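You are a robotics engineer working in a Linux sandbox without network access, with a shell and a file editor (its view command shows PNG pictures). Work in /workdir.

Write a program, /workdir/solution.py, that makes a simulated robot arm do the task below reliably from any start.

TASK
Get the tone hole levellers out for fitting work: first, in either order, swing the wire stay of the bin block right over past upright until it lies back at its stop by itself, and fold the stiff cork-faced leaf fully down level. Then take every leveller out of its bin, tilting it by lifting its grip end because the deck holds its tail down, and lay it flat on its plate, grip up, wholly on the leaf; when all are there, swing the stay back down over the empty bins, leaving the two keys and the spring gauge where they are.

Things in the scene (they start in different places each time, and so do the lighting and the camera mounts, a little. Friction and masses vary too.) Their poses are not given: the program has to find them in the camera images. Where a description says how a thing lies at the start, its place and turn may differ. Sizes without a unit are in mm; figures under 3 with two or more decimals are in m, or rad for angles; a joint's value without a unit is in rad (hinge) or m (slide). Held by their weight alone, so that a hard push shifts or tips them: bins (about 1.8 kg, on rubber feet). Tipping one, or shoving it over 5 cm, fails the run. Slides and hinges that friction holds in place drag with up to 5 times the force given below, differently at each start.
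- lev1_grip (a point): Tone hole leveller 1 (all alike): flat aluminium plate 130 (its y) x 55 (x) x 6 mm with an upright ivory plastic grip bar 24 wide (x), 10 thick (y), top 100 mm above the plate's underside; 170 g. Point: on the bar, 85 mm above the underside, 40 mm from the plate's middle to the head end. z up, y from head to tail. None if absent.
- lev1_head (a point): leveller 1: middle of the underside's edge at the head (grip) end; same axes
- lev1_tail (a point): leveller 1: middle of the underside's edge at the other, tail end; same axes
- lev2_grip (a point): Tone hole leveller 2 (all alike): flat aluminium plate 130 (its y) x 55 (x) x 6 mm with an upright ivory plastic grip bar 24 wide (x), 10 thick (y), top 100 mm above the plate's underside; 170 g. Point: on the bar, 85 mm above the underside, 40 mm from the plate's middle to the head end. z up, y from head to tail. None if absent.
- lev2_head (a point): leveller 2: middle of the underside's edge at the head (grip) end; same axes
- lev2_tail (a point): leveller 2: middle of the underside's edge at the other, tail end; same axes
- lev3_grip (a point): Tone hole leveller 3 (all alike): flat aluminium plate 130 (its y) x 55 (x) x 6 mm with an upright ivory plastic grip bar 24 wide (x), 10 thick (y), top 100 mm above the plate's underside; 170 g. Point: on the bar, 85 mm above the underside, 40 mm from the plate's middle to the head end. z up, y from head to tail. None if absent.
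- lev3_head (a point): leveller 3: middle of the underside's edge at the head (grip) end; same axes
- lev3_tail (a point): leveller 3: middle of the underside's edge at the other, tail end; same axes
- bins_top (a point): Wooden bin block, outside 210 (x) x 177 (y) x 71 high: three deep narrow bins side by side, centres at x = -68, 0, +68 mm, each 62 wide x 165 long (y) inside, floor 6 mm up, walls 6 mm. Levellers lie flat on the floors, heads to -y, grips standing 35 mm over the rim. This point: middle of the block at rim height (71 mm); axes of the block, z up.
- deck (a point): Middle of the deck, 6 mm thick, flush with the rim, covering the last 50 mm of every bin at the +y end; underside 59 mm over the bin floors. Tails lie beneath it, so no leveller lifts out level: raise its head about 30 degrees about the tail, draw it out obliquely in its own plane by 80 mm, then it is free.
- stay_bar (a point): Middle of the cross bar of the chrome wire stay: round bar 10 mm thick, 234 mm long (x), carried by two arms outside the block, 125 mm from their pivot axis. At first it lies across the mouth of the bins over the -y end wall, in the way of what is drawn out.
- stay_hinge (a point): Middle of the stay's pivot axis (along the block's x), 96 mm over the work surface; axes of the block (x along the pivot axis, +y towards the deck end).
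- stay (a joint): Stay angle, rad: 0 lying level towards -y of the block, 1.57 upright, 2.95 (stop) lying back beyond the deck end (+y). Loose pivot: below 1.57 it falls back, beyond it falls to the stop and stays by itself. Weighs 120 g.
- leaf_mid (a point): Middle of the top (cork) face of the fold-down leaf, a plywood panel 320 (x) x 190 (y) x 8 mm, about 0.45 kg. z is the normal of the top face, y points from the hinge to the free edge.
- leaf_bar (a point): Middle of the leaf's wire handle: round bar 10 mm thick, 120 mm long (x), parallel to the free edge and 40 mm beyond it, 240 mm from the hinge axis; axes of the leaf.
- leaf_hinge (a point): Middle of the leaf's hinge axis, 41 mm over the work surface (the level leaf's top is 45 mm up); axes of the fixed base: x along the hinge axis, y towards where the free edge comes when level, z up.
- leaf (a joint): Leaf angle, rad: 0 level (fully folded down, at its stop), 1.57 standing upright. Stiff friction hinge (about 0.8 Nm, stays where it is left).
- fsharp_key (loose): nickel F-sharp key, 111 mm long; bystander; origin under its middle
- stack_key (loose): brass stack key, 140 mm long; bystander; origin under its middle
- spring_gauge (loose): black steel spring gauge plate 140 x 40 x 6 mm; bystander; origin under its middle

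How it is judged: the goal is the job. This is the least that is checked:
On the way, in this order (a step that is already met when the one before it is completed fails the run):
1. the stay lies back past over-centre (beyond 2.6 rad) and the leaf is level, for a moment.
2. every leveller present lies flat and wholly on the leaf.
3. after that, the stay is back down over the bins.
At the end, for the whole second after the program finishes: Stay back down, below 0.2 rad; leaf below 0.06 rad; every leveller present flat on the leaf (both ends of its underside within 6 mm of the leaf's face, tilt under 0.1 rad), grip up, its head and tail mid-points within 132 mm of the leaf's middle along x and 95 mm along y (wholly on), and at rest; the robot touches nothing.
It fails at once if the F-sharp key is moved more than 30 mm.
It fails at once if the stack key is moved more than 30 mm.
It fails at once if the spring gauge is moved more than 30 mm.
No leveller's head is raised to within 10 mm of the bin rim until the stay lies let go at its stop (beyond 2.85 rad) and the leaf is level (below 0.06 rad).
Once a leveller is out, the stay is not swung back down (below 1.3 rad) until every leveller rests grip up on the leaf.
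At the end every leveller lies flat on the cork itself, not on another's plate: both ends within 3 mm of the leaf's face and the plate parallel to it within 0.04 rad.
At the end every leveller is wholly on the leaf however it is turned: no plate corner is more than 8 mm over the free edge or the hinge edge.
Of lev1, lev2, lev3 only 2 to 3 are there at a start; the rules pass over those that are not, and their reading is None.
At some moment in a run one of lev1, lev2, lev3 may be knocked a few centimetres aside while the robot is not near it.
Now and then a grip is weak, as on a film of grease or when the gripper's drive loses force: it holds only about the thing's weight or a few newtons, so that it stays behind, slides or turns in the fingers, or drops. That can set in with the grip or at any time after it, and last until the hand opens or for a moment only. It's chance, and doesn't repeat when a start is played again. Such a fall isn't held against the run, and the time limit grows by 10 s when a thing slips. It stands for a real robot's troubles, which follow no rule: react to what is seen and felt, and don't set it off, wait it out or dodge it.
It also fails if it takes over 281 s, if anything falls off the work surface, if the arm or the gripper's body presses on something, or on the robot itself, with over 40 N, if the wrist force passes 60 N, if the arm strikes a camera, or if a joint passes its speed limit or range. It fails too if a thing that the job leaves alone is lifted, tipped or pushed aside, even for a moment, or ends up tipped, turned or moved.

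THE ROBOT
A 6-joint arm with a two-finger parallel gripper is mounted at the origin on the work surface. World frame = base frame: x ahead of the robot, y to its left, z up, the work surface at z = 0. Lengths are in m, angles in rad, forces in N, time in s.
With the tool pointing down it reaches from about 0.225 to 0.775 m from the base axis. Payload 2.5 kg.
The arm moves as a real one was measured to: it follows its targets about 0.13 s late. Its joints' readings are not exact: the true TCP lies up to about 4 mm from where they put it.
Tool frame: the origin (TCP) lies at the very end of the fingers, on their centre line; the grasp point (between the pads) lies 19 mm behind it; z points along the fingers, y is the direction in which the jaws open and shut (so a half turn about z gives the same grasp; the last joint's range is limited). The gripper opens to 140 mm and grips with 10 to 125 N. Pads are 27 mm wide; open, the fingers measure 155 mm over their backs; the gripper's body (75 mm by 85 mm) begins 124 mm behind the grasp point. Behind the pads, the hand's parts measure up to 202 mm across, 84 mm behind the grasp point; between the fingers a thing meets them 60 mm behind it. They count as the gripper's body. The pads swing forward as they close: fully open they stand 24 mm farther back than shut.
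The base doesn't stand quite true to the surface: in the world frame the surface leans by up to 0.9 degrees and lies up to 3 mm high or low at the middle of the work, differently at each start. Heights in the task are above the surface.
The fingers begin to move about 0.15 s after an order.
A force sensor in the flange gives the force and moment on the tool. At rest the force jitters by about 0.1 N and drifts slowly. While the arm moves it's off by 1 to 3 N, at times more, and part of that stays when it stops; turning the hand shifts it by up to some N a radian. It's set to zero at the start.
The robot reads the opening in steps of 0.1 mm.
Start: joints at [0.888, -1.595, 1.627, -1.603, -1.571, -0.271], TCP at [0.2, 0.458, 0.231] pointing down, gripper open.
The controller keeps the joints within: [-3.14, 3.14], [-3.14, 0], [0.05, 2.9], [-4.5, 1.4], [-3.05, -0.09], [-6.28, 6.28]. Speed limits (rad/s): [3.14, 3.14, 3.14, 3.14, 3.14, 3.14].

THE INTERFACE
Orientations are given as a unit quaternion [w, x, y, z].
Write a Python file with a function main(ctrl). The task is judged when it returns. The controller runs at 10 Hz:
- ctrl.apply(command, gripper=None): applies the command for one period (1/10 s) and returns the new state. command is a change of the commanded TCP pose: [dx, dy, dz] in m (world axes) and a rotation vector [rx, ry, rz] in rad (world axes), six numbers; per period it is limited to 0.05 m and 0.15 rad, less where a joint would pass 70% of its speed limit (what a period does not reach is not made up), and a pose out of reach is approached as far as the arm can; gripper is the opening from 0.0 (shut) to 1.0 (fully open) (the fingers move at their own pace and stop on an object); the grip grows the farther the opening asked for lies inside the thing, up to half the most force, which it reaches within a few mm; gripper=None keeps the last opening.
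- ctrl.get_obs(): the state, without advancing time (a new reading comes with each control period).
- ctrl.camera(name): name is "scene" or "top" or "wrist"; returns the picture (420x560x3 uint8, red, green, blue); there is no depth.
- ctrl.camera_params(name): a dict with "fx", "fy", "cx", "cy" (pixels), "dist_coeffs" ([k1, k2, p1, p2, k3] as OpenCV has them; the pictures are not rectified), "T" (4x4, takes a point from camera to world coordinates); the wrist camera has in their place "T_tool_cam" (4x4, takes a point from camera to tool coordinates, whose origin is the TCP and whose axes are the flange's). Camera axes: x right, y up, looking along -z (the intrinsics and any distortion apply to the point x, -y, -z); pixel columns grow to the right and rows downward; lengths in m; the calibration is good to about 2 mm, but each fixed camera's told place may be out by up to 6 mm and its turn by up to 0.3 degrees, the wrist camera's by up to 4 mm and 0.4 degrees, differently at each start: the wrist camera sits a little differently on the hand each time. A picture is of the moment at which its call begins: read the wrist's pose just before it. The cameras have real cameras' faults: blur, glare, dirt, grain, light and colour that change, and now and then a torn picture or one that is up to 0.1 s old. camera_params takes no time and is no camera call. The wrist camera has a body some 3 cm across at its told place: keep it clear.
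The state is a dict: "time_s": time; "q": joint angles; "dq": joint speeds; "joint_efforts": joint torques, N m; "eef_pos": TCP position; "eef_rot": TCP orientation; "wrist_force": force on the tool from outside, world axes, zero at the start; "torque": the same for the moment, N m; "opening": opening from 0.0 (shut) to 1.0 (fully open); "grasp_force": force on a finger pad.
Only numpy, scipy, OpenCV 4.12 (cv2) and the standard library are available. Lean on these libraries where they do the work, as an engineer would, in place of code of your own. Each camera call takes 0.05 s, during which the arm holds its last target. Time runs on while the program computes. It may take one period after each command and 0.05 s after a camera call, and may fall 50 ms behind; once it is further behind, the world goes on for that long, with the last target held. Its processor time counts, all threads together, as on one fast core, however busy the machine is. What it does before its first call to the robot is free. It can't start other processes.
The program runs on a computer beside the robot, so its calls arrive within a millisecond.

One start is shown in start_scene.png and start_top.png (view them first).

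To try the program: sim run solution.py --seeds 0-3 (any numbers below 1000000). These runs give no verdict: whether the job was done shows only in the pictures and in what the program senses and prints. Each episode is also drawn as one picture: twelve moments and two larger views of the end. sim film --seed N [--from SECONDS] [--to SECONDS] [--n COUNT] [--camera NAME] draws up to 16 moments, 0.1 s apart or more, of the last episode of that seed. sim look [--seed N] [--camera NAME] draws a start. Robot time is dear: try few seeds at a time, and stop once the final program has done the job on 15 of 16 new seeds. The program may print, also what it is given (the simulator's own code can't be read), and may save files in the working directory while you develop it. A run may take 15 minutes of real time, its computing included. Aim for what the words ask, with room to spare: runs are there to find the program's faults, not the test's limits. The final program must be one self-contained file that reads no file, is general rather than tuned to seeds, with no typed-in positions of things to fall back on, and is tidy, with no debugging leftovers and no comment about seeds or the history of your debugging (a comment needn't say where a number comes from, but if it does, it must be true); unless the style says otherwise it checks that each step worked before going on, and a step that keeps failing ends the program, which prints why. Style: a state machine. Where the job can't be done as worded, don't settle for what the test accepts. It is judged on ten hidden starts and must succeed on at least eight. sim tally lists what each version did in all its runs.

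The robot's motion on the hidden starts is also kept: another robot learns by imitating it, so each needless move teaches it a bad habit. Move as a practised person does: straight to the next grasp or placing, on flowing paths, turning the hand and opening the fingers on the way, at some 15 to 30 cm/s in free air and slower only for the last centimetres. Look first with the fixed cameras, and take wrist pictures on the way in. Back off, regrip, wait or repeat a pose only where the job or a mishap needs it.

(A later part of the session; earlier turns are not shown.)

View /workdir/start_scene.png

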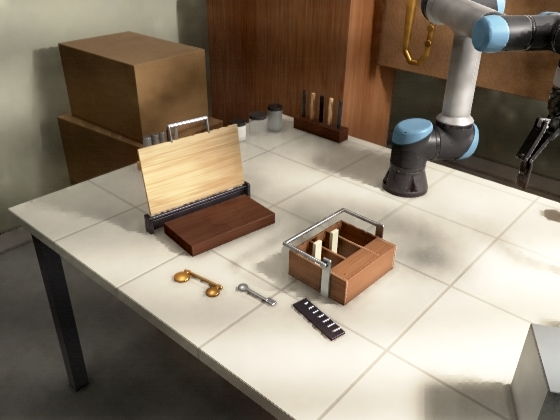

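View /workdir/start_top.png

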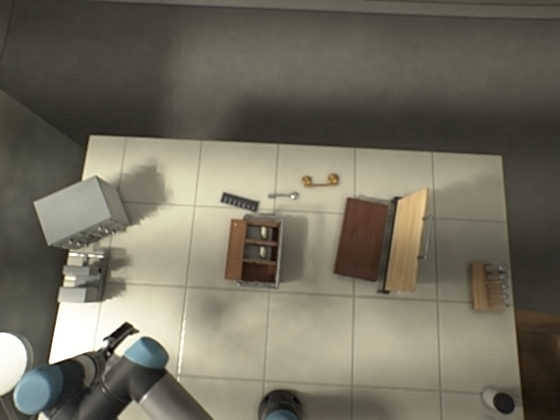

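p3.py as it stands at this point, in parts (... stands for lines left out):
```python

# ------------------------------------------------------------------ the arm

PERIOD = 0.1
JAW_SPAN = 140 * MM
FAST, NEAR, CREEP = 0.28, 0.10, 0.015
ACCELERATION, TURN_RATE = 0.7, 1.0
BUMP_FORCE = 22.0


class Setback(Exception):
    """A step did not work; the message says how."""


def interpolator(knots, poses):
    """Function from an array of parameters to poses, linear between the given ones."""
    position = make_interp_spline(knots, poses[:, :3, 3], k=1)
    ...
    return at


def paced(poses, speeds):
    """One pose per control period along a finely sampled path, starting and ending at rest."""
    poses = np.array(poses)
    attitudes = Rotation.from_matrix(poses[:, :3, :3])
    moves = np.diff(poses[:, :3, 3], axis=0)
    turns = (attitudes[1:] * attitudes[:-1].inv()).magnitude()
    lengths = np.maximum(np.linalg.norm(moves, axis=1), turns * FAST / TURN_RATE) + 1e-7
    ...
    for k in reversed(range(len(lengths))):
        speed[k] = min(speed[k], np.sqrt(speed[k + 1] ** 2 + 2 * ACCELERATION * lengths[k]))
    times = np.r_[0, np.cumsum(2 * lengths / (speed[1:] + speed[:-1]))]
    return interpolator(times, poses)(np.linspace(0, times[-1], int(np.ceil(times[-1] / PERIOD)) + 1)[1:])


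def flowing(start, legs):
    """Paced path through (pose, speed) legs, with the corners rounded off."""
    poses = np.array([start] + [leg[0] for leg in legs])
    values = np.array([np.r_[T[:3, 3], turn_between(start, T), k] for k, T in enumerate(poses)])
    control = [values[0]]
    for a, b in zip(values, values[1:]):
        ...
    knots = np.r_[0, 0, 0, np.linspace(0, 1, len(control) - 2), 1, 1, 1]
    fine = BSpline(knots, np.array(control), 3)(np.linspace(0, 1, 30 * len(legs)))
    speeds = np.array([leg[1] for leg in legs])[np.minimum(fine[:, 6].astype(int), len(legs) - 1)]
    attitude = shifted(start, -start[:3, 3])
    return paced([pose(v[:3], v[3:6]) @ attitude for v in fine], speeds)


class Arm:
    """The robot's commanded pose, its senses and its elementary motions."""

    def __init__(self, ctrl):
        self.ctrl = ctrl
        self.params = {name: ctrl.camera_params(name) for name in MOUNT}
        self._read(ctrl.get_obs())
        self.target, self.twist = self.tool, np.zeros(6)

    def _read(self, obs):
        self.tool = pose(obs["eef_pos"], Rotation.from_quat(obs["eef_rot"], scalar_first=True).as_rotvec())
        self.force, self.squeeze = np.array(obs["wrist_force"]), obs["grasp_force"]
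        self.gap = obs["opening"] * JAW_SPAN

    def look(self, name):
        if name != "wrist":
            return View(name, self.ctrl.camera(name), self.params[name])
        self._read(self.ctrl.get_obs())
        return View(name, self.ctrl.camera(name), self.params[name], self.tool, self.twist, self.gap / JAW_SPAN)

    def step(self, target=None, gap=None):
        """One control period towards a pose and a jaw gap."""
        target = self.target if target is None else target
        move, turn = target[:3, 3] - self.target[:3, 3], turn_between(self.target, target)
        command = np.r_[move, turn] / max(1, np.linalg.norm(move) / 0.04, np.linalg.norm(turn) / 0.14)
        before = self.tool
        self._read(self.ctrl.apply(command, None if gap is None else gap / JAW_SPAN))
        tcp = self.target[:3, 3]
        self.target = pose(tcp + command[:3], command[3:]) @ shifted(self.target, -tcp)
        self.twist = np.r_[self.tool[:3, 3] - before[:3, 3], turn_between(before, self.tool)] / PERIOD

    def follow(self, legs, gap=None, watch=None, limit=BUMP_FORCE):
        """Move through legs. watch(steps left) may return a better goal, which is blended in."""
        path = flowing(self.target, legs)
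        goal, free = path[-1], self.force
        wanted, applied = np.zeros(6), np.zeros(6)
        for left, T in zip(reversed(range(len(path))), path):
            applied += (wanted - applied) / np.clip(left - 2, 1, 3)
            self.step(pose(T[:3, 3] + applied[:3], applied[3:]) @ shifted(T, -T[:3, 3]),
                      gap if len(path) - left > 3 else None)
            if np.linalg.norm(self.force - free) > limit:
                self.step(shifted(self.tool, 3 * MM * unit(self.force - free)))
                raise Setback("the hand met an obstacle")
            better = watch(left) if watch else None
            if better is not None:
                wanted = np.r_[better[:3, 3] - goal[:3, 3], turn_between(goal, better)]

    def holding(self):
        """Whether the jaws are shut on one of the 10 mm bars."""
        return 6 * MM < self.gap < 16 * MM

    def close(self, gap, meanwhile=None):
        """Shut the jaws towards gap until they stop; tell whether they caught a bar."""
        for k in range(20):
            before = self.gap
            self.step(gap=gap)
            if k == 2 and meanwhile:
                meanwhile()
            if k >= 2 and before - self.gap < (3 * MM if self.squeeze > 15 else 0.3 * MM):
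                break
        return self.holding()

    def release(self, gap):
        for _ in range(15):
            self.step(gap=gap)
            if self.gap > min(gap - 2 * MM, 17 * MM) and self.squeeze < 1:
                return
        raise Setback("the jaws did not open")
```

```bash
cd /workdir; python3 - <<'E'
s=open('p1.py').read()
def cut(a,b,new):
    global s
    i=s.index(a); j=s.index(b,i); s=s[:i]+new+s[j:]
cut("    def hides(self","\n\nBIN_X",'''    def entry(self, eye, rays):
        """The multiple of each ray from eye at which it enters the part; inf for a miss."""
        inverse = (1 / (rays + 1e-12)).T.astype(np.float32, order="C")
        nearest = np.full(len(rays), np.inf, np.float32)
        for solid in (self.solids + (0.2 * MM, -0.2 * MM) - eye[:, None]).astype(np.float32):
            a, b = solid[:, :1] * inverse, solid[:, 1:] * inverse
            enter, leave = np.minimum(a, b).max(0), np.maximum(a, b).min(0)
            nearest = np.where((enter < leave) & (leave > 0), np.minimum(nearest, enter), nearest)
        return nearest

    def hides(self, eye, points):
        return self.entry(eye, points - eye) < 1

    def distance(self, frame, points):
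        """Distance of world points from the part when it stands at frame."""
        local = transform(np.linalg.inv(frame), points)[..., None, :]
        outside = np.maximum(self.solids[..., 0] - local, local - self.solids[..., 1])
        return np.linalg.norm(np.maximum(outside, 0), axis=-1).min(-1)
''')
cut("    def __init__(self, name, image","        smooth = cv2",'''    def __init__(self, name, image, params, tool, twist, robot):
        self.name, self.tool, self.twist = name, tool, twist
        self.K = np.array([[params["fx"], 0, params["cx"]], [0, params["fy"], params["cy"]], [0, 0, 1]])
        self.distortion = [float(k) for k in params["dist_coeffs"]]
        self.told = tool @ params["T_tool_cam"] if name == "wrist" else np.array(params["T"])
        self.fitted = None
        self.clear = np.zeros(image.shape[:2], np.float32)
        self.clear[4:-4, 4:-4] = 1
        for corners in robot:
            self.paint(self.clear, transform(np.linalg.inv(self.told), corners), 0)
''')
s=s.replace('"""One picture, with the camera\'s told pose and, on the wrist, the hand\'s motion."""','"""One picture with its camera\'s pose; `clear` marks the pixels that the robot leaves free."""')
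cut("    def _mask_hand","    @staticmethod\n    def _surface",'''    def paint(self, layer, corners, value):
        """Fill the outline of a convex body, given by its corners in camera coordinates."""
        pixels = np.clip(np.rint(self.pixels(corners)), -5000, 5000).astype(np.int32)
        cv2.fillConvexPoly(layer, cv2.convexHull(pixels), value)

''')
s=s.replace("if view.tool is not None:",'if view.name == "wrist":')
cut("    def update(self","        edges = self._edges(view, parts)\n        pixels",'''    def update(self, view, parts):
        """Fit parts to one picture, whose own small pose error and age are fitted with them."""
        self.reset(JITTER, 0, 0.1 * MM if "pads" in parts else 0.8 * MM)
        self.reset(AGE, 0, 0.03)
        accepted = self._fit(view, parts)
        view.fitted = self.camera(view)
        self.x[JITTER] = self.x[AGE] = 0
        return accepted

    def _fit(self, view, parts):
        """Iterated Kalman update on edges. A fit that too few edges agree with is thrown away."""
''')
cut("        found = True\n        for parts, index",'        self.scan(views, ("leaf", "handle"), LEAF, self.x[LEAF] +','''        self.scan(views, PANEL_PARTS, LEAF, np.arange(0.6, 2.2, 0.1), 5)
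        self.reset(BLOCK, self.x[BLOCK], (0.015, 0.015, 0.05))
        self.reset(BASE, self.x[BASE], (0.015, 0.015, 0.05))
        if not (self.update_all(views, BLOCK_PARTS) and self.update_all(views, ("rest", "rail"))):
            return False
        self.loosen(BASE, (3 * MM, 3 * MM, 0.01))
        return self.measure_leaf(views, self.x[LEAF] + np.arange(-0.21, 0.22, 0.03))

    def update_all(self, views, parts):
        return any([self.update(view, parts) for view in views])

    def measure_leaf(self, views, angles):
        self.scan(views, PANEL_PARTS, LEAF, angles, 1)
        self.reset(LEAF, self.x[LEAF], 0.03)
        return self.update_all(views, LEAF_PARTS)

    def measure_stay(self, views):
        self.scan(views, ("stay",), STAY, np.linspace(0, STAY_STOP, 16), 2)
#END''')
s=s[:s.index('#END')]
s=s.replace('LEAF_PARTS = ("rest", "rail", "leaf", "handle")','PANEL_PARTS = ("leaf", "handle")\nLEAF_PARTS = ("rest", "rail") + PANEL_PARTS')
s=s.replace("6, 100)], step=5)","6, 100)])")
s=s.replace('''

# ------------------------------------------------------------------ shapes
''','''

def box_corners(x0, x1, y0, y1, z0, z1):
    return grid((x0, x1), (y0, y1), (z0, z1)) * MM


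def ramp(value, low, high):
    return np.clip((value - low) / (high - low), 0, 1)


# ------------------------------------------------------------------ shapes
''')
s=s.replace("np.clip((red - 0.02) / 0.08, 0, 1)","ramp(red, 0.02, 0.1)")
s=s.replace('''def shifted(T, offset):
    return pose(offset) @ T
''','''def poses(positions, rotvecs=(0, 0, 0)):
    T = np.tile(np.eye(4), (len(positions), 1, 1))
    T[:, :3, :3], T[:, :3, 3] = Rotation.from_rotvec(rotvecs).as_matrix(), positions
    return T


def shifted(T, offset, rotvec=(0, 0, 0)):
    """T moved along, and turned in place about, the world's axes."""
    return pose(T[:3, 3] + offset, rotvec) @ pose(-T[:3, 3]) @ T


def raised(T, height):
    return shifted(T, (0, 0, height))
''')
s=s.replace('''        T = view.told @ pose(error[:3], error[3:])
        if view.name == "wrist":
            back, tcp = -x[AGE] * view.twist, view.tool[:3, 3]
            T = pose(tcp + back[:3], back[3:]) @ shifted(T, -tcp)
        return shifted(T, x[JITTER])''','''        back, tcp = -x[AGE] * view.twist, view.tool[:3, 3]
        return pose(tcp + back[:3] + x[JITTER], back[3:]) @ pose(-tcp) @ view.told @ pose(error[:3], error[3:])''')
open('p1.py','w').write(s)

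s=open('p3.py').read()
cut("def interpolator","def paced",'')
s=s.replace("def paced(poses, speeds)","def paced(path, speeds)").replace('''    poses = np.array(poses)
    attitudes = Rotation.from_matrix(poses[:, :3, :3])
    moves = np.diff(poses[:, :3, 3], axis=0)''','''    path = np.array(path)
    attitudes = Rotation.from_matrix(path[:, :3, :3])
    moves = np.diff(path[:, :3, 3], axis=0)''')
cut("    return interpolator(","\n\ndef flowing",'''    ticks = np.linspace(0, times[-1], int(np.ceil(times[-1] / PERIOD)) + 1)[1:]
    return poses(make_interp_spline(times, path[:, :3, 3], k=1)(ticks), Slerp(times, attitudes)(ticks).as_rotvec())
''')
s=s.replace('''    poses = np.array([start] + [leg[0] for leg in legs])
''','''    stops = [start] + [leg[0] for leg in legs]
''').replace("enumerate(poses)","enumerate(stops)")
cut("    attitude = shifted(start","\n\nclass Arm",'''    return paced(poses(fine[:, :3], fine[:, 3:6]) @ shifted(start, -start[:3, 3]), speeds)


def hand_bodies(gap):
    """Corners of convex bodies, in the tool frame, that cover the fingers and their links."""
    half = gap / MM / 2
    finger = [box_corners(-16, 16, half - 2, half + 10, -65, 1),
              np.vstack([box_corners(-23, 23, half - 3, half + 20, -58, -58), box_corners(-23, 23, 0, 40, -140, -140)]),
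              np.vstack([box_corners(-19, 19, half, half + 47, -66, -66), box_corners(-19, 19, 0, half + 72, -135, -135)])]
    return finger + [body * (1, -1, 1) for body in finger]


def arm_bodies(joints, tool):
    """Corners of convex bodies, in the world, that cover the links and the gripper's body."""
    T, origins = pose(rotvec=(0, 0, np.pi)), []
    for angle, (d, a, alpha) in zip(joints, LINKS):
        T = T @ pose((0, 0, d), (0, 0, angle)) @ pose((a, 0, 0), (alpha, 0, 0))
        origins.append(T[:3, 3])
    origins.append(tool[:3, 3] - 0.16 * tool[:3, 2])
    ball = 0.062 * unit(grid(*[(-1, 0, 1)] * 3))
    return [np.vstack([a + ball, b + ball]) for a, b in zip(origins, origins[1:])]


def stretch(hand):
    """Share of the arm's full length that a hand pose takes."""
    wrist = hand[:3, 3] - HAND_LENGTH * hand[:3, 2]
    radius = np.sqrt(max(wrist[:2] @ wrist[:2] - LINKS[3][0] ** 2, 0))
    link = LINKS[4][0] * unit(np.array([-hand[2, 2], hand[:2, 2] @ unit(wrist[:2])]))
    return np.linalg.norm((radius, wrist[2] - LINKS[0][0]) - link) / -(LINKS[1][1] + LINKS[2][1])
''')
cut("PERIOD = 0.1","\n\nclass Setback",'''PERIOD = 0.1
LINKS = ((0.1625, 0, np.pi / 2), (0, -0.425, 0), (0, -0.3922, 0),  # Denavit-Hartenberg d, a, alpha
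         (0.1333, 0, np.pi / 2), (0.0997, 0, -np.pi / 2), (0.0996, 0, 0))
HAND_LENGTH, MAX_STRETCH = 0.343, 0.96
JAW_SPAN = 140 * MM
FAST, STEADY, NEAR, CREEP = 0.28, 0.18, 0.10, 0.008
ACCELERATION, TURN_RATE = 0.7, 1.0
BUMP_FORCE, TOUCH_FORCE = 15.0, 4.0
''')
s=s[:s.index("class Arm")]+'''class Arm:
    """The robot's commanded pose, its senses and its elementary motions.

    `chores` is an iterator that is advanced once a period, so that looking needs no pause.
    """

    def __init__(self, ctrl):
        self.ctrl = ctrl
        self.params = {name: ctrl.camera_params(name) for name in MOUNT}
        self._read(ctrl.get_obs())
        self.target, self.twist, self.asked_gap = self.tool, np.zeros(6), self.gap
        self.chores = iter(())

    def _read(self, obs):
        self.tool = pose(obs["eef_pos"], Rotation.from_quat(obs["eef_rot"], scalar_first=True).as_rotvec())
        self.force, self.squeeze = np.array(obs["wrist_force"]), obs["grasp_force"]
        self.joints, self.gap = obs["q"], obs["opening"] * JAW_SPAN

    def look(self, name):
        self._read(self.ctrl.get_obs())
        image = self.ctrl.camera(name)
        robot = [transform(self.tool, body) for body in hand_bodies(self.gap)]
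        if name == "wrist":
            return View(name, image, self.params[name], self.tool, self.twist, robot)
        return View(name, image, self.params[name], self.tool, np.zeros(6), robot + arm_bodies(self.joints, self.tool))

    def step(self, target=None, gap=None):
        """One control period towards a pose and a jaw gap."""
        target = self.target if target is None else target
        self.asked_gap = self.asked_gap if gap is None else gap
        move, turn = target[:3, 3] - self.target[:3, 3], turn_between(self.target, target)
        command = np.r_[move, turn] / max(1, np.linalg.norm(move) / 0.045, np.linalg.norm(turn) / 0.14)
        before = self.tool
        self._read(self.ctrl.apply(command, self.asked_gap / JAW_SPAN))
        self.target = shifted(self.target, command[:3], command[3:])
        self.twist = np.r_[self.tool[:3, 3] - before[:3, 3], turn_between(before, self.tool)] / PERIOD
        next(self.chores, None)

    def finish_chores(self):
        for _ in self.chores:
            pass

    def give_way(self, force, why):
        self.step(shifted(self.tool, 2 * MM * unit(force)))
        raise Setback(why)

    def follow(self, legs, gap=None, watch=None):
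        """Move through legs. watch(steps left) may return a better goal, which is blended in."""
        path = flowing(self.target, legs)
        goal, free = path[-1], self.force
        wanted, applied = np.zeros(6), np.zeros(6)
        for left, T in zip(reversed(range(len(path))), path):
            applied += (wanted - applied) / np.clip(left - 4, 1, 3)
            self.step(shifted(T, applied[:3], applied[3:]), gap if len(path) - left > 6 or left < 12 else None)
            if np.linalg.norm(self.force - free) > BUMP_FORCE:
                self.give_way(self.force - free, "the hand met an obstacle")
            free = free + 0.1 * (self.force - free)
            better = watch(left) if watch else None
            if better is not None:
                wanted = np.r_[better[:3, 3] - goal[:3, 3], turn_between(goal, better)]

    def touch_down(self, depth, speed=CREEP):
        """Lower the hand by up to depth until something bears it; tell whether something did."""
        loads = [self.force[2]]
        for _ in range(int(depth / speed / PERIOD)):
            self.step(raised(self.target, -speed * PERIOD))
            if self.force[2] - np.median(loads) > TOUCH_FORCE:
                return True
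            loads.append(self.force[2])
        return False

    def settle(self):
        """Come to rest in free air and take the pose reached as the one commanded."""
        for _ in range(4):
            self.step()
        self.target = self.tool

    def holding(self):
        return self.squeeze > 2 or self.gap > self.asked_gap + 0.5 * MM

    def close(self, gap):
        """Shut the jaws towards gap until they stop, and check that they caught something."""
        for k in range(20):
            before = self.gap
            self.step(gap=gap)
            if k >= 2 and (self.squeeze > 8 and self.gap < gap + 4 * MM or before - self.gap < 0.3 * MM):
                break
        if not self.holding():
            raise Setback("the jaws shut on nothing")
        if self.gap > gap + 7 * MM:
            raise Setback("the jaws caught something too thick")

    def release(self, gap):
        """Stop pressing, and open the jaws until they are clear of what they held."""
        here = self.tool
        for _ in range(15):
            self.step(here, gap)
            if self.gap > gap - 18 * MM and self.squeeze < 1:
                return
        raise Setback("the jaws did not open")
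'''
open('p3.py','w').write(s)
E
cat > p2.py <<'E'


# ------------------------------------------------------------------ the levellers

PLATE_CORNERS, GRIP_CORNERS = (grid(*solid) for solid in LEVELLER.solids)
BALANCE_POINT = np.array([0, -13, 19]) * MM
FLAT = np.array([5 * MM, 5 * MM, 0, 0, 0, 0.1])  # search spreads along and about a leveller's axes
FREE = np.array([6 * MM] * 3 + [0.12] * 3)
SEEN = 0.3  # least share of the possible score at which a leveller counts as seen


def face_samples():
    """Points on a leveller's faces, their normals, and which of them lie on the grip."""
    heights = np.linspace(25, 95, 5)
    faces = [(grid((-8, 8), [-45], heights), (0, -1, 0)), (grid((-8, 8), [-35], heights), (0, 1, 0)),
             (grid([-12], [-40], heights), (-1, 0, 0)), (grid([12], [-40], heights), (1, 0, 0)),
             (grid((-9, 0, 9), (-42.5, -37.5), [100]), (0, 0, 1))]
    faces += [(grid((-20, 20), np.linspace(-58, 58, 6), [z]), (0, 0, side)) for z, side in ((0, -1), (6, 1))]
    points = np.vstack([face for face, _ in faces])
    normals = np.vstack([np.tile(normal, (len(face), 1)) for face, normal in faces])
    return points * MM, normals, points[:, 2] > 6


def ridge_normals():
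    """Normals of the two faces that meet at each edge sample of a leveller: (2, samples, 3)."""
    solids = LEVELLER.solids[(LEVELLER.points[:, 2] > 6.1 * MM).astype(int)]
    outward = 1.0 * np.isclose(LEVELLER.points, solids[..., 1]) - np.isclose(LEVELLER.points, solids[..., 0])
    return np.array([np.diag(row)[row != 0] for row in outward]).swapaxes(0, 1)


FACE_POINTS, FACE_NORMALS, FACE_ON_GRIP = face_samples()
RIDGE_NORMALS = ridge_normals()


class Cues:
    """What one picture says about a leveller: grey and ivory where wood should be, and edges."""

    def __init__(self, scene, view):
        self.view = view
        self.from_world = np.linalg.inv(scene.camera(view) if view.fitted is None else view.fitted)
        frames = {part: self.from_world @ T for part, T in scene.frames().items()}
        backed = np.zeros_like(view.clear)
        view.paint(backed, transform(frames["block"], SHAPES["block"].points), 1)
        view.paint(backed, transform(frames["leaf"], SHAPES["leaf"].points), 1)
        self.depth = self._depth(frames, backed)
        for part in ("stay", "posts", "handle"):
            for solid in SHAPES[part].solids + (-3 * MM, 3 * MM):
                view.paint(backed, transform(frames[part], grid(*solid)), 0)
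        _, green, blue = cv2.split(view.rgb)
        wood = ramp(view.redness(), 0.035, 0.075)
        ivory = ramp((green - blue) / (green + blue + 0.1), 0.02, 0.06)
        plate = (1 - wood) * np.maximum(backed, 0.4 * ramp(np.abs(green - 1), 0.05, 0.3)) - wood
        grip = (1 - wood) * ramp(green, 0.2, 0.7) * (0.7 * backed + 0.9 * ivory) - wood - 0.2
        self.colour = cv2.merge([plate, grip])
        self.clear = view.clear

    def _depth(self, frames, backed):
        """Depth picture of the block and the leaf, at half size."""
        depth = np.full(backed[::2, ::2].shape, 9, np.float32)
        rows, columns = np.nonzero(backed[::2, ::2])
        if len(rows):
            ideal = cv2.undistortPoints(2.0 * np.c_[columns, rows][:, None], self.view.K, np.array(self.view.distortion))
            rays = np.c_[ideal[:, 0] * (1, -1), -np.ones(len(rows))]
            for part in ("block", "leaf"):
                T = np.linalg.inv(frames[part])
                depth[rows, columns] = np.minimum(depth[rows, columns], SHAPES[part].entry(T[:3, 3], rays @ T[:3, :3].T))
        return depth

    def ignore(self, others):
        """Leave out the pixels that the levellers at the other poses account for."""
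        self.clear = self.view.clear.copy()
        for T, solid in itertools.product(others, LEVELLER.solids + (-2 * MM, 2 * MM)):
            self.view.paint(self.clear, transform(self.from_world @ T, grid(*solid)), 0)
        return self

    def _visible(self, T, points, pixels):
        depth = -(T[:, 2, :3] @ points.T + T[:, 2, 3:])
        return self.view.sample(self.clear, pixels) * (depth < self.view.sample(self.depth, pixels / 2) + 6 * MM)

    def score(self, candidates):
        """For each candidate pose, the score earned and the score that was possible."""
        view, T = self.view, self.from_world @ candidates
        eyes = -np.einsum("hji,hj->hi", T[:, :3, :3], T[:, :3, 3])
        first, second = (eyes @ n.T > (LEVELLER.points * n).sum(1) for n in RIDGE_NORMALS)
        pixels, normals = view.edge_pixels(T, LEVELLER.points, LEVELLER.tangents)
        outline = (first != second) * self._visible(T, LEVELLER.points, pixels)
        edges = (outline * (view.edge_support(pixels, normals) - 0.2)).sum(1)
        pixels = view.pixels(transform(T, FACE_POINTS))
        facing = ramp(unit(eyes) @ FACE_NORMALS.T, 0.05, 0.5) * self._visible(T, FACE_POINTS, pixels)
        colour = view.sample(self.colour, pixels)
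        faces = (facing * np.where(FACE_ON_GRIP, colour[..., 1], colour[..., 0])).sum(1)
        return np.array([edges + 0.6 * faces, 0.5 * outline.sum(1) + 0.6 * facing.sum(1)])


def score(cues, candidates):
    chunks = np.array_split(candidates, len(candidates) // 500 + 1)
    return np.hstack([sum(cue.score(chunk) for cue in cues) for chunk in chunks])


def confidence(cues, T):
    earned, possible = score(cues, T[None])[:, 0]
    return earned / (possible + 4)


def best_pose(cues, candidates, spread=FLAT, rounds=0, keep=1, brood=60):
    """The best candidate, after rounds of ever finer random search around the `keep` best ones."""
    random = np.random.default_rng(0)
    leaders = candidates[np.argsort(-score(cues, candidates)[0])[:keep]]
    for scale, count in zip(np.geomspace(1, 0.15, rounds), np.geomspace(keep, 1, rounds)):
        steps = random.normal(size=(brood * int(np.sqrt(keep / count)), 6)) * spread * scale
        steps *= random.random(steps.shape) < 0.7
        steps[0] = 0
        trials = leaders[:, None] @ poses(steps[:, :3] + BALANCE_POINT, steps[:, 3:]) @ pose(-BALANCE_POINT)
        earned = score(cues, trials.reshape(-1, 4, 4))[0].reshape(len(leaders), -1)
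        leaders = trials[np.arange(len(trials)), earned.argmax(1)][np.argsort(-earned.max(1))[:round(count)]]
    return leaders[0]


def poses_in_bin(block, x):
    """The ways a leveller can lie flat in the bin at x."""
    return block @ poses(grid(x + np.linspace(-3, 3, 5) * MM, np.arange(-19, 20) * MM, [BIN_FLOOR]))


def resting_poses(frames, last):
    """The ways a leveller can have come to rest around its last known pose."""
    cell, half = 3 * MM, 90
    centre = transform(last, BALANCE_POINT[None])[0] * (1, 1, 0)
    axis = np.arange(-half, half + 1) * cell
    eye, rays = centre + (0, 0, 20), grid(axis, axis, [-20])
    entry = np.ones(len(rays))
    for part in ("block", "leaf", "handle"):
        T = np.linalg.inv(frames[part])
        entry = np.minimum(entry, SHAPES[part].entry(transform(T, eye[None])[0], rays @ T[:3, :3].T))
    ground = (20 * (1 - entry)).astype(np.float32)
    hull = np.vstack([grid((-25, 0, 25), np.linspace(-65, 65, 23), [0]) * MM, GRIP_CORNERS]) - BALANCE_POINT
    pitches, rolls = np.radians(np.arange(-72, 109, 12)), np.radians([-100, -70, -40, -20, 0, 20, 40, 70, 100])
    spots = grid(*[np.arange(-36, 37, 3)] * 2).astype(int)
    stride = np.array([2 * half + 1, 1])
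    found = []
    for yaw in np.arctan2(last[1, 0], last[0, 0]) + np.linspace(-0.8, 0.8, 7):
        turns = Rotation.from_euler("ZXY", grid([yaw], pitches, rolls))
        points = hull @ turns.as_matrix().swapaxes(1, 2)
        cells = ((spots + half) @ stride)[:, None, None] + np.rint(points[..., :2] / cell).astype(int) @ stride
        height = (ground[cells] - points[..., 2].astype(np.float32)).max(-1)
        lowest = ndimage.minimum_filter(height.reshape(-1, len(pitches), len(rolls)), (1, 3, 3))
        spot, turn = np.nonzero(height <= lowest.reshape(height.shape))
        found.append(poses(centre + np.c_[spots[spot] * cell, height[spot, turn]], turns.as_rotvec()[turn]))
    return np.vstack(found) @ pose(-BALANCE_POINT)
E
cat > p4.py <<'E'


# ------------------------------------------------------------------ the job

BAR = 10 * MM  # thickness of the stay's bar, the leaf's handle and a leveller's grip
LIGHT, FIRM = 2.2 * MM, 4 * MM  # how far inside a thing the jaws are sent
ROOM = 24 * MM  # how much wider than a thing the jaws come in
STANDOFF = 0.065
DRAW_TILT, DRAW_LENGTH = np.radians(30), 80 * MM
SPACING = {1: 0, 2: 110 * MM, 3: 80 * MM}
MAX_SETBACKS = 4


def hand_at(frame, lean=0.0, depth=GRASP_DEPTH):
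    """Hand that grasps the frame's origin from its +z side, jaws along y, leaning towards -x."""
    return frame @ pose(rotvec=(0, -lean, 0)) @ pose((0, 0, -depth), (np.pi, 0, 0))


def backed_off(hand, distance):
    return hand @ pose((0, 0, -distance))


def tilt_of(T):
    return np.arccos(np.clip(T[2, 2], -1, 1))


class Leveller:
    def __init__(self, T, slot):
        self.pose, self.slot = T, slot
        self.laid = self.lost = False


class Job:
    """The state machine. Each state does one step, checks it and returns the next state."""

    def __init__(self, ctrl):
        self.arm, self.scene = Arm(ctrl), Scene()
        self.levellers = []
        self.current = None  # the leveller being moved
        self.grasp = None  # the hand's pose in that leveller's frame while it is held

    def run(self):
        state, setbacks = self.survey, Counter()
        while state is not None:
            try:
                self.arm.ctrl.mark(state.__name__, self.current and self.current.pose, [l.pose for l in self.levellers if l is not self.current])  # DEV
                state = state()
            except Setback as trouble:
                print(f"{state.__name__}: {trouble}")
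                print('   t', self.arm.ctrl.get_obs()['time_s'])  # DEV
                setbacks[state, self.current] += 1
                if setbacks[state, self.current] > MAX_SETBACKS:
                    print(f"Giving up: {state.__name__} keeps failing ({trouble}).")
                    return
                state = self.recover if self.levellers else self.survey
        print(f"Done: {len(self.levellers)} levellers lie on the leaf and the stay is down.")

    # ---- states

    def survey(self):
        """Find the fixtures and the levellers, and calibrate the wrist camera on the finger pads."""
        self.scene = Scene()
        views = self.look("scene", "top")
        if not self.scene.locate(views):
            raise Setback("the bin block or the leaf is not to be seen")
        self.scene.update(self.arm.look("wrist"), ("pads",))
        found = self.in_bins([Cues(self.scene, view) for view in views])
        if not found:
            raise Setback("no leveller is to be seen in the bins")
        found.sort(key=lambda T: relative(self.frame("rest"), T)[0, 3])
        slots = (np.arange(len(found)) - (len(found) - 1) / 2) * SPACING[len(found)]
        self.levellers = [Leveller(T, slot) for T, slot in zip(found, slots)]
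        return self.choose

    def choose(self):
        """Pick the next step from how things stand."""
        waiting = [lev for lev in self.levellers if not lev.laid]
        self.current = None
        if not waiting:
            return self.close_stay if self.scene.x[STAY] > 0.1 else self.finish
        if self.scene.x[STAY] < 2.85:
            return self.open_stay
        if self.scene.x[LEAF] > 0.03:
            return self.fold_leaf
        self.current = min(waiting, key=lambda lev: self.bin_of(lev.pose) is not None)
        return self.search if self.current.lost else self.pick

    def open_stay(self):
        self.swing_stay(self.reach_stay(), STAY_STOP)
        return self.choose

    def fold_leaf(self):
        """Take the handle down its arc, yielding to any pull along the leaf, and feel for the stop."""
        arm, scene = self.arm, self.scene
        hand = self.bar_grasp("rest", LEAF_PIVOT + (self.handle_spot(), 0, 0), LEAF_RADIUS, [scene.x[LEAF]])
        self.reach(lambda: hand(scene.x[LEAF]), BAR + (ROOM if scene.x[LEAF] > 0.4 else ROOM / 2),
                   lambda view: scene.update(view, LEAF_PARTS))
        free = arm.force
        arm.close(BAR - FIRM)
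        angles = np.linspace(scene.x[LEAF], 2 * MM / LEAF_RADIUS, 60)
        hinge, give = self.frame("rest") @ pose(LEAF_PIVOT), 0.0
        for T in paced([hand(angle) for angle in angles], np.interp(angles, (0.2, 0.7), (NEAR, STEADY))):
            outward = hinge[:3, :3] @ unit(relative(hinge, backed_off(T, GRASP_DEPTH))[:3, 3] * (0, 1, 1))
            arm.step(shifted(T, give * outward))
            pull = (arm.force - free) @ outward
            give += 0.02 * MM * pull
            if abs(pull) > 22 or abs(give) > 8 * MM or np.linalg.norm(arm.force - free) > 35:
                arm.give_way(arm.force - free, "the leaf does not follow the hand")
            if not arm.holding():
                raise Setback("the handle slipped from the fingers")
        z0 = arm.target[2, 3]  # DEV
        stopped = arm.touch_down(14 * MM)
        print('leaf creep', stopped, round((z0 - arm.tool[2, 3]) * 1000, 1), 'give', round(give * 1000, 1), 'from', round(angles[0], 2), np.round(arm.force - free))  # DEV
        arm.release(BAR + ROOM / 2)
        scene.measure_leaf(self.look("scene", "wrist"), np.arange(0, 0.2, 0.04))
        print('leaf', round(scene.x[LEAF], 4))  # DEV
        if scene.x[LEAF] > (0.03 if stopped else 0.015):
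            raise Setback("the leaf is not level")
        return self.choose

    def pick(self):
        """Grasp the current leveller, checking meanwhile on those already laid."""
        arm, lev = self.arm, self.current
        grasp, thickness = self.best_grasp(lev)
        self.reach(lambda: lev.pose @ grasp, thickness + ROOM, self.sight_current, self.check_laid())
        arm.close(thickness - LIGHT)
        arm.finish_chores()
        if self.free_place(lev) is None:
            arm.release(thickness + ROOM)
            self.make_room()
            return self.choose
        self.grasp = grasp
        return self.carry

    def carry(self):
        """Draw the leveller out and bring it over its place, watching how it sits in the fingers."""
        arm, lev = self.arm, self.current
        place = self.free_place(lev)

        def watch(left):
            if not arm.holding():
                raise Setback("the leveller slipped from the fingers")
            lev.pose = arm.tool @ np.linalg.inv(self.grasp)
            if left % 8 == 5 and self.has_slid():
                return raised(place, 9 * MM) @ self.grasp
            return None

        arm.follow([(T @ self.grasp, speed) for T, speed in self.route(lev, place)], watch=watch)
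        return self.lay

    def lay(self):
        """Lower the leveller until the leaf bears it, and let go."""
        arm, lev = self.arm, self.current
        place = self.free_place(lev)
        if not arm.touch_down(16 * MM) or not arm.holding():
            raise Setback("the leveller was not felt to land on the leaf")
        print('landed', np.round(relative(place, arm.tool @ np.linalg.inv(self.grasp))[:3, 3] * 1000, 1), np.round(arm.force))  # DEV
        arm.release(arm.gap + ROOM)
        lev.pose, lev.laid, self.grasp = place, True, None
        return self.choose

    def close_stay(self):
        """Swing the stay down, but only once the bins are seen empty and all lie on the leaf."""
        hand = self.reach_stay(self.check_laid(and_bins=True))
        self.arm.finish_chores()
        if all(lev.laid for lev in self.levellers):
            self.swing_stay(hand, 0.0)
        return self.choose

    def finish(self):
        """Lift the hand clear and take a last look at the leaf."""
        self.arm.follow([(backed_off(self.arm.target, STANDOFF), FAST)])
        self.arm.chores = self.check_laid()
        self.arm.finish_chores()
        return None if all(lev.laid for lev in self.levellers) else self.choose

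    def recover(self):
        """After a setback: set down what is held, back off, and see how things stand."""
        arm, scene = self.arm, self.scene
        arm.chores = iter(())
        if self.grasp is not None and arm.holding():
            arm.touch_down(0.12, 2 * CREEP)
            self.current.pose = arm.tool @ np.linalg.inv(self.grasp)
        self.grasp = None
        if self.current is not None:
            self.current.lost = True
            arm.release(min(arm.gap, 2.4 * BAR) + ROOM)
            return self.search
        arm.release(BAR + ROOM / 2)
        arm.follow([(backed_off(arm.target, STANDOFF), STEADY)])
        arm.settle()
        views = self.look("scene", "top", "wrist")
        scene.measure_stay(views)
        self.refit_block(views)
        scene.measure_leaf(views, np.arange(0, 2.1, 0.04))
        return self.choose

    def search(self):
        """Look from above for a leveller that is not where it should be."""
        arm, lev = self.arm, self.current
        above = pose((*lev.pose[:2, 3], 0.21), (0, 0, np.arctan2(arm.target[1, 0], arm.target[0, 0])))
        clear = backed_off(arm.target, np.clip(0.18 - arm.target[2, 3], 0.002, 0.05))
        arm.follow([(clear, STEADY), (hand_at(above @ pose((-0.05, 0, 0))), FAST)])
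        arm.settle()
        views = self.look("scene", "top", "wrist")
        self.refit_block(views)
        cues = [Cues(self.scene, view).ignore(self.others(lev)) for view in views]
        found = self.find_anywhere(cues, lev.pose)
        print('search', np.round(relative(self.frame('block'), found)[:3, 3] * 1000), np.round(turn_between(self.frame('block'), found), 2), round(confidence(cues, found), 2))  # DEV
        lev.pose = found
        if confidence(cues, found) < SEEN:
            raise Setback("the leveller is not to be seen")
        lev.lost, lev.laid = False, self.lies_well(lev, 5 * MM)
        return self.choose

    # ---- looking

    def frame(self, part):
        return self.scene.frames()[part]

    def cork(self):
        return self.frame("leaf") @ pose(LEAF_MIDDLE)

    def look(self, *names):
        return [self.arm.look(name) for name in names]

    def others(self, lev):
        return [other.pose for other in self.levellers if other is not lev and not other.lost]

    def refit_block(self, views):
        self.scene.loosen(BLOCK, (3 * MM, 3 * MM, 0.02))
        self.scene.update_all(views, BLOCK_PARTS)

    def bin_of(self, T):
        """The x of the bin in which a leveller at T lies flat, or None."""
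        local = relative(self.frame("block"), T)
        if tilt_of(local) < 0.15 and (np.abs(local[:3, 3]) < (0.09, 0.03, 0.025)).all():
            return BIN_X[np.argmin(np.abs(BIN_X - local[0, 3]))]
        return None

    def in_bins(self, cues):
        found = [best_pose(cues, poses_in_bin(self.frame("block"), x)) for x in BIN_X]
        print('bins', [round(confidence(cues, T), 2) for T in found])  # DEV
        return [T for T in found if confidence(cues, T) > SEEN]

    def find_anywhere(self, cues, last):
        """The pose of a fallen leveller; flat in a bin or on the leaf if that fits about as well."""
        free = best_pose(cues, resting_poses(self.scene.frames(), last), FREE, rounds=10, keep=60)
        local = relative(self.cork(), free)
        on_leaf = self.cork() @ pose(local[:3, 3] * (1, 1, 0), (0, 0, np.arctan2(local[1, 0], local[0, 0])))
        flat = best_pose(cues, np.vstack([poses_in_bin(self.frame("block"), x) for x in BIN_X]
                                         + [best_pose(cues, on_leaf[None], rounds=4)[None]]))
        earned = score(cues, np.array([flat, free]))[0]
        return flat if earned[0] > 0.9 * earned[1] else free

    def sight_current(self, view):
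        """Correct the current leveller's pose from a wrist picture."""
        lev = self.current
        x = self.bin_of(lev.pose)
        fitted = self.scene.update(view, BLOCK_PARTS if x is not None else BLOCK_PARTS + LEAF_PARTS)
        if x is None and not lev.knocked:
            return True
        if not fitted:
            return False
        cues = [Cues(self.scene, view).ignore(self.others(lev))]
        if x is None:
            found = best_pose(cues, lev.pose[None], rounds=5)
        else:
            found = best_pose(cues, poses_in_bin(self.frame("block"), x))
        print('  sight', np.round(relative(lev.pose, found)[:2, 3] * 1000, 1), round(confidence(cues, found), 2), end=';')  # DEV
        if confidence(cues, found) < SEEN:
            return False
        lev.pose = found
        return True

    def has_slid(self):
        """See whether the held leveller has moved in the fingers, and if so correct the grasp."""
        view = self.arm.look("wrist")
        cues = [Cues(self.scene, view).ignore(self.others(self.current))]
        held = view.tool @ np.linalg.inv(self.grasp)
        moves = grid(np.array([-4, 0, 4]) * MM, [0], np.arange(-32, 3, 2) * MM, [0], (-0.16, -0.08, 0, 0.08, 0.16), [0])
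        moved = best_pose(cues, held @ poses(moves[:, :3] + GRIP_POINT, moves[:, 3:]) @ pose(-GRIP_POINT), FREE / 4, 3)
        still = best_pose(cues, held[None], FREE / 6, 3)
        print('  hand', np.round(relative(held, moved)[:3, 3] * 1000), round(confidence(cues, moved), 2), round(confidence(cues, still), 2), end=';')  # DEV
        if confidence(cues, moved) < max(SEEN, confidence(cues, still) + 0.12):
            return False
        print("carry: the leveller has slid in the fingers")
        self.grasp = relative(moved, view.tool)
        return True

    def check_laid(self, and_bins=False):
        """Chore: find the laid levellers with the fixed cameras; any that lies badly waits again."""
        laid = [lev for lev in self.levellers if lev.laid]
        cues = []
        for name in ("scene", "top") if laid else ():
            view = self.arm.look(name)
            if self.scene.update(view, LEAF_PARTS):
                cues.append(Cues(self.scene, view))
            yield
        if laid and not cues:
            raise Setback("the leaf is not to be seen")
        moves = grid(*[np.arange(-60, 61, 10) * MM] * 2, [0], [0], [0], (-0.4, 0, 0.4))
        for lev in laid:
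            cues = [cue.ignore(self.others(lev)) for cue in cues]
            still = best_pose(cues, lev.pose[None], FLAT / 4, rounds=2, brood=30)
            moved = best_pose(cues, lev.pose @ poses(moves[:, :3], moves[:, 3:]), rounds=4, keep=3, brood=40)
            print('  laid', np.round(relative(lev.pose, moved)[:2, 3] * 1000), round(turn_between(lev.pose, moved)[2], 2), round(confidence(cues, moved), 2), round(confidence(cues, still), 2))  # DEV
            if confidence(cues, moved) > max(SEEN, confidence(cues, still) + 0.08):
                print("A leveller has been moved on the leaf.")
                lev.pose, lev.knocked = best_pose(cues, moved[None], rounds=5), True
                lev.laid = self.lies_well(lev, 2 * MM)
            elif confidence(cues, still) < SEEN / 2 and score(cues, still[None])[1, 0] > 15:
                lev.laid, lev.lost = False, True
            yield
        if and_bins:
            self.levellers += [Leveller(T, 0.0) for T in self.in_bins(cues)][:3 - len(self.levellers)]

    def lies_well(self, lev, margin):
        """Whether a leveller lies flat on the cork, wholly on it and apart from the others."""
        local = relative(self.cork(), lev.pose)
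        corners = np.abs(transform(local, PLATE_CORNERS)[:, :2]).max(0)
        ends = np.abs(transform(local, np.array([TAIL, -TAIL]))[:, 0]).max()
        return bool(tilt_of(local) < 0.03 and abs(local[2, 3]) < 3 * MM and ends < 0.132 - margin
                    and (corners < np.array([0.160, 0.095]) - margin).all()
                    and self.clearance(lev, lev.pose[None])[0] > margin)

    # ---- planning

    def clearance(self, lev, candidates):
        """Distance from the other levellers for each candidate pose of this one."""
        points = transform(candidates, LEVELLER.points)
        return np.min([np.ones(len(points))] + [LEVELLER.distance(T, points).min(-1) for T in self.others(lev)], 0)

    def places(self, lev):
        """Poses along the middle of the leaf, those nearest the leveller's own slot first."""
        cork = self.cork()
        turn = min((0, np.pi), key=lambda a: np.linalg.norm(turn_between(lev.pose, cork @ pose(rotvec=(0, 0, a)))))
        xs = sorted(np.arange(-115, 116, 5) * MM, key=lambda x: abs(x - lev.slot))
        return cork @ poses(grid(xs, [0], [0]), (0, 0, turn))

    def free_place(self, lev):
        places = self.places(lev)
        return next(iter(places[self.clearance(lev, places) > 12 * MM]), None)

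    def make_room(self):
        """Have the laid leveller that is farthest from its slot laid again."""
        laid = [lev for lev in self.levellers if lev.laid]
        if all(lev.laid or self.bin_of(lev.pose) is not None for lev in self.levellers):
            stray = max(laid, key=lambda lev: np.abs(transform(relative(self.cork(), lev.pose), PLATE_CORNERS)[:, 0]
                                                     - lev.slot).max())
            stray.laid, stray.knocked = False, True
        elif self.bin_of(self.current.pose) is None:
            raise Setback("there is no room on the leaf")

    def best_grasp(self, lev):
        """The most upright grasp that is in reach and hits nothing, and the thickness it takes."""
        frames, place = self.scene.frames(), self.places(lev)[0]
        obstacles = [(SHAPES[part], frames[part]) for part in ("block", "stay") + PANEL_PARTS]
        obstacles += [(LEVELLER, T) for T in self.others(lev) + [lev.pose]]
        options = []
        for quarter, lean, depth in itertools.product(range(4), np.arange(-8, 9) / 8, (GRASP_DEPTH, 5 * MM)):
            grasp = hand_at(pose(GRIP_POINT, (0, 0, quarter * np.pi / 2)), lean, depth)
            cost = 0.5 * (quarter % 2) + 0.4 * (depth < GRASP_DEPTH)
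            for hand in (lev.pose @ grasp, place @ grasp):
                cost += (np.pi - tilt_of(hand)) ** 2 - 0.15 * unit(hand[:2, 0]) @ unit(hand[:2, 3])
                cost += 10 * (stretch(backed_off(hand, STANDOFF)) > MAX_STRETCH)
            options.append((cost, grasp, 24 * MM if quarter % 2 else BAR))
        options.sort(key=lambda option: option[0])
        for cost, grasp, thickness in options:
            half = (thickness + ROOM) / MM / 2
            shell = np.vstack([grid((-13, 0, 13), (half, half + 7), np.arange(-60, 1, 6)),
                               grid((-18, 18), (half + 20, half + 42), (-70, -90, -110)),
                               grid((-38, 38), [45], (-145, -190)), [(90, 15, -215)]]) * MM
            points = transform(lev.pose @ grasp, np.vstack([shell, shell * (1, -1, 1)]))
            if (cost < 5 and transform(np.linalg.inv(frames["surface"]), points)[:, 2].min() > 2 * MM
                    and min(shape.distance(T, points).min() for shape, T in obstacles) > 0.5 * MM):
                return grasp, thickness
        raise Setback("the leveller lies where the hand cannot take it")

    def route(self, lev, place):
        """(leveller pose, speed) legs from where it lies to just above its place."""
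        block = self.frame("block")
        local = relative(block, lev.pose)
        tail = transform(local, TAIL[None])[0]
        if abs(tail[0]) < 0.1 and 0.02 < tail[1] < 0.09 and tail[2] < 0.05:
            more = max(DRAW_TILT + np.arcsin(local[2, 1]), 0.02)
            pivot = raised(lev.pose, 4 * MM) @ pose(TAIL)
            out = [(pivot @ pose(rotvec=(-angle, 0, 0)) @ pose(-TAIL - (0, drawn, 0)), STEADY)
                   for angle, drawn in ((more / 2, 0), (more, 0), (more, DRAW_LENGTH))]
            out.append((block @ pose((tail[0], -0.14, RIM + 0.022)), FAST))
        else:
            upright = tilt_of(lev.pose) < 0.1
            lowest = transform(lev.pose, LEVELLER.points)[:, 2].min()
            height = place[2, 3] + 0.025 if upright and abs(lowest - place[2, 3]) < 0.01 else RIM + 0.03
            out = [(raised(lev.pose, max(height - lowest, 0.02) + 0.07 * (tilt_of(lev.pose) > 1)), STEADY)]
        down = [(raised(place, 0.035), FAST), (raised(place, 5 * MM), NEAR)]
        lined_up = [(shifted(place, self.cork()[:3, :3] @ (0, 0.07, 0.04)), FAST)]
        overhead = [(raised(out[-1][0], 0.09), FAST), (raised(place, 0.13), FAST)]
        for detour in ([], lined_up):
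            path = flowing(out[-1][0] @ self.grasp, [(T @ self.grasp, NEAR) for T, _ in detour + down])
            if self.clearance(lev, path @ np.linalg.inv(self.grasp)).min() > 10 * MM:
                return out + detour + down
        return out + overhead + down

    def bar_grasp(self, part, pivot, radius, angles):
        """Hand pose on a hinged bar as a function of its angle, leaning only as far as reach needs."""
        def hand(angle, lean):
            frame = self.frame(part) @ pose(pivot + (0, radius * np.cos(angle), abs(radius) * np.sin(angle)))
            return hand_at(frame @ pose(rotvec=(0, 0, np.pi * (frame[:2, 0] @ self.frame(part)[:2, 3] < 0))), lean)

        lean = next((lean for lean in np.arange(0, 0.6, 0.05)
                     if all(stretch(backed_off(hand(angle, lean), STANDOFF)) < MAX_STRETCH for angle in angles)), 0.6)
        print('lean', lean) if lean else 0  # DEV
        return lambda angle: hand(angle, lean)

    def handle_spot(self):
        """Where along the handle to grasp: the middle, unless the block will then be too near."""
        xs = np.array([0, -30, 30]) * MM
        points = transform(self.frame("rest"), grid(xs, [LEAF_RADIUS], [LEAF_PIVOT[2]]))
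        return xs[np.argmax(np.minimum(SHAPES["block"].distance(self.frame("block"), points), 35 * MM))]

    # ---- moving

    def reach(self, goal, gap, sight, chores=()):
        """Go over whatever is in the way to goal(), which sight(wrist view) refines on the way in."""
        arm, sightings = self.arm, []
        start, standoff = arm.target, backed_off(goal(), STANDOFF)
        legs = [(standoff, FAST), (goal(), NEAR)]
        safe = max(transform(lev.pose, LEVELLER.points)[:, 2].max() for lev in self.levellers) + 0.03
        if np.linalg.norm((standoff - start)[:2, 3]) > 0.03:
            if standoff[2, 3] < RIM + 0.055:
                legs.insert(0, (raised(standoff, safe - standoff[2, 3]), FAST))
            if start[2, 3] < safe:
                legs.insert(0, (backed_off(start, max(0.045, safe - start[2, 3])), FAST))
        first = len(flowing(start, legs)) - 1

        def watch(left):
            if left in (15, 11, 8) or left == min(first, 7) and not any(sightings):
                sightings.append(sight(arm.look("wrist")))
                if left <= 7 and not any(sightings):
                    raise Setback("the wrist camera does not find the thing to grasp")
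                return goal()
            if left == 4:
                arm.chores = iter(chores)
            return None

        arm.follow(legs, gap, watch)

    def reach_stay(self, chores=()):
        """Put the open jaws round the stay's bar, in line with a wall between two bins."""
        block = self.frame("block")
        spot = -np.sign(block[:2, 0] @ block[:2, 3]) * BIN_X[2] / 2
        hand = self.bar_grasp("block", STAY_PIVOT + (spot, 0, 0), -STAY_RADIUS, (0, 2.2, STAY_STOP))
        self.reach(lambda: hand(self.scene.x[STAY]), BAR + ROOM,
                   lambda view: self.scene.update(view, BLOCK_PARTS), chores)
        return hand

    def swing_stay(self, hand, end):
        """Lift the bar in a pinch, then lead it over in slack jaws, in which it turns freely."""
        arm, scene = self.arm, self.scene
        free, lifted = arm.force, hand(0.75)[2, 3]
        arm.close(BAR - LIGHT)
        slack = False
        for T in paced([hand(angle) for angle in np.linspace(scene.x[STAY], end, 60)], np.full(60, 0.2)):
            if not slack and not arm.holding():
                raise Setback("the stay slipped from the fingers")
            slack = slack or T[2, 3] > lifted
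            arm.step(T, BAR + 1.5 * MM if slack else None)
            if np.linalg.norm(arm.force - free) > 25:
                arm.give_way(arm.force - free, "the stay does not follow the hand")
        arm.release(BAR + ROOM)
        scene.loosen(BLOCK, (MM, MM, 0.005))
        scene.measure_stay(self.look("scene", "wrist"))
        if abs(scene.x[STAY] - end) > 0.1:
            raise Setback("the stay is not at its stop")


def main(ctrl):
    Job(ctrl).run()
E
sed -i 's/self.laid = self.lost = False/self.laid = self.lost = self.knocked = False/' p4.py
sed -i 's/^import itertools$/import itertools\nfrom collections import Counter/' p1.py
./go.sh 1-2 r p1.py p2.py p3.py p4.py rec.py
```

```text
seed 1: ran (56.84 s, 3.44 s of it while the program computed)
  peaks (forces smoothed over 0.04 s; joint_speed as a share of its limit): {'wrist_N': 35.32, 'joint_speed': 0.37}
  printed:
    KEY 3867048
    bins [np.float64(0.71), np.float64(-0.28), np.float64(0.59)]
    leaf creep True 5.8 give 0.8 from 1.74 [-5.  0. 12.]
    leaf -0.0033
      sight [ -1.8 -13.6] 0.58;  sight [-2.9  4.1] 0.59;  sight [ 3.1 -0.2] 0.56;  hand [  9.  -0. -11.] 0.68 0.52;carry: the leveller has slid in the fingers
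      hand [-9. -2. -2.] 0.73 0.55;carry: the leveller has slid in the fingers
      hand [-2.  3.  3.] 0.63 0.48;carry: the leveller has slid in the fingers
      hand [-1. -3. -3.] 0.6 0.73;landed [ 0.1 -0.1 -5.8] [-5. -1.  6.]
      sight [ 1.1 -2.8] 0.52;  sight [-3.1 -2.7] 0.61;  sight [1.4 1.1] 0.62;  laid [2. 0.] 0.0 0.68 0.67
      hand [-10.  -2. -22.] 0.79 0.52;carry: the leveller has slid in the fingers
      hand [  5.  -0. -11.] 0.7 0.59;  hand [  4.   0. -24.] 0.48 0.41;  hand [  5.  -0. -32.] 0.65 0.51;carry: the leveller has slid in the fingers
    lay: the leveller was not felt to land on the leaf
       t 32.15
    search [-108. -382.   45.] [-0.01  0.   -0.49] 0.75
      laid [ 2. -0.] 0.01 0.59 0.58
      laid [-44.  49.] -0.07 0.64 -0.37
    A leveller has been moved on the leaf.
    bins [np.float64(-0.3), np.float64(-0.45), np.float64(-0.43)]
      sight [-1.  1.] 0.7;  sight [ 0.8 -5.7] 0.69;  sight [-1.9  3.5] 0.65;  laid [ 2. -2.] 0.0 0.6 0.56
      hand [-0.  1. -6.] 0.78 0.77;landed [-0.1 -0.  -0.4] [-4.  1.  4.]
      laid [ 2. -1.] -0.0 0.69 0.69
      laid [3. 2.] -0.0 0.63 0.63
    bins [np.float64(-0.32), np.float64(-0.45), np.float64(-0.43)]
      laid [ 2. -0.] -0.0 0.69 0.69
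      laid [2. 2.] 0.01 0.63 0.63
    Done: 2 levellers lie on the leaf and the stay is down.
seed 2: ran (74.87 s, 1.62 s of it while the program computed)
  peaks (forces smoothed over 0.04 s; joint_speed as a share of its limit): {'wrist_N': 57.96, 'joint_speed': 0.45}
  printed:
    KEY 3778843
    bins [np.float64(0.59), np.float64(0.75), np.float64(0.66)]
    open_stay: the stay does not follow the hand
       t 4.6083
    open_stay: the jaws shut on nothing
       t 7.65
    open_stay: the stay does not follow the hand
       t 11.9583
    open_stay: the jaws shut on nothing
       t 15.0167
    leaf creep True -2.0 give -0.4 from 1.6 [-15.   3.  52.]
    leaf 0.0054
      sight [6.4 6.5] 0.23;  sight [  6.6 -11.3] 0.24;  sight [0.9 4.1] 0.4;  hand [-6. -2. -3.] 0.66 0.52;carry: the leveller has slid in the fingers
      hand [ 3. -0. -6.] 0.72 0.65;  hand [1. 1. 2.] 0.67 0.65;  hand [ 3.  1. -2.] 0.36 0.33;  hand [1. 1. 0.] 0.53 0.53;landed [0.1 0.  1.3] [-0.  1.  3.]
      sight [2.4 6.7] 0.22;  sight [2.5 8.7] 0.4;  sight [ 1.6 -4.9] 0.39;  laid [0. 2.] 0.02 0.56 0.56
      hand [-9. -0. -1.] 0.62 0.49;carry: the leveller has slid in the fingers
      hand [ 3. -1. -2.] 0.63 0.62;  hand [ 6. -0.  4.] 0.67 0.36;carry: the leveller has slid in the fingers
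      hand [2. 1. 0.] 0.37 0.4;  hand [-0.  0. -0.] 0.64 0.64;landed [0.1 0.1 5.3] [-1.  0.  5.]
      sight [4.1 5.1] 0.3;  sight [-4.3 -1.1] 0.35;  sight [ 3.2 -0. ] 0.36;  laid [2. 2.] -0.03 0.6 0.59
      laid [3. 1.] -0.04 0.58 0.56
      hand [-1.  0. -1.] 0.53 0.51;  hand [-0. -1.  2.] 0.65 0.66;  hand [0. 0. 2.] 0.72 0.73;  hand [-0. -0. -8.] 0.35 0.43;  hand [ 0. -0. -0.] 0.58 0.59;landed [-0.   0.   0.5] [-3.  0.  5.]
      laid [0. 3.] 0.01 0.57 0.56
      laid [ 2. -0.] -0.08 0.49 0.48
      laid [-23.  35.] -0.02 0.67 -0.33
    A leveller has been moved on the leaf.
    bins [np.float64(-0.22), np.float64(-0.25), np.float64(-0.18)]
      sight [-1.2 -3.9] 0.71;  sight [-0.6  5.4] 0.62;  sight [-0.2 -1.8] 0.55;  laid [1. 4.] -0.02 0.58 0.56
      laid [0. 1.] -0.03 0.58 0.58
      hand [-0.  0. -8.] 0.61 0.58;landed [0.  0.1 0.6] [-3. -0.  4.]
      laid [1. 4.] 0.01 0.56 0.55
      laid [3. 2.] -0.03 0.62 0.61
      laid [2. 4.] -0.0 0.65 0.63
    bins [np.float64(-0.21), np.float64(-0.23), np.float64(-0.25)]
      laid [1. 4.] 0.01 0.61 0.58
      laid [2. 3.] -0.04 0.65 0.63
      laid [3. 3.] -0.0 0.64 0.63
    Done: 3 levellers lie on the leaf and the stay is down.
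seed 1 drawn, picture: /workdir/pics/film_22_1.png
seed 2 drawn, picture: /workdir/pics/film_22_2.png
2 run
```

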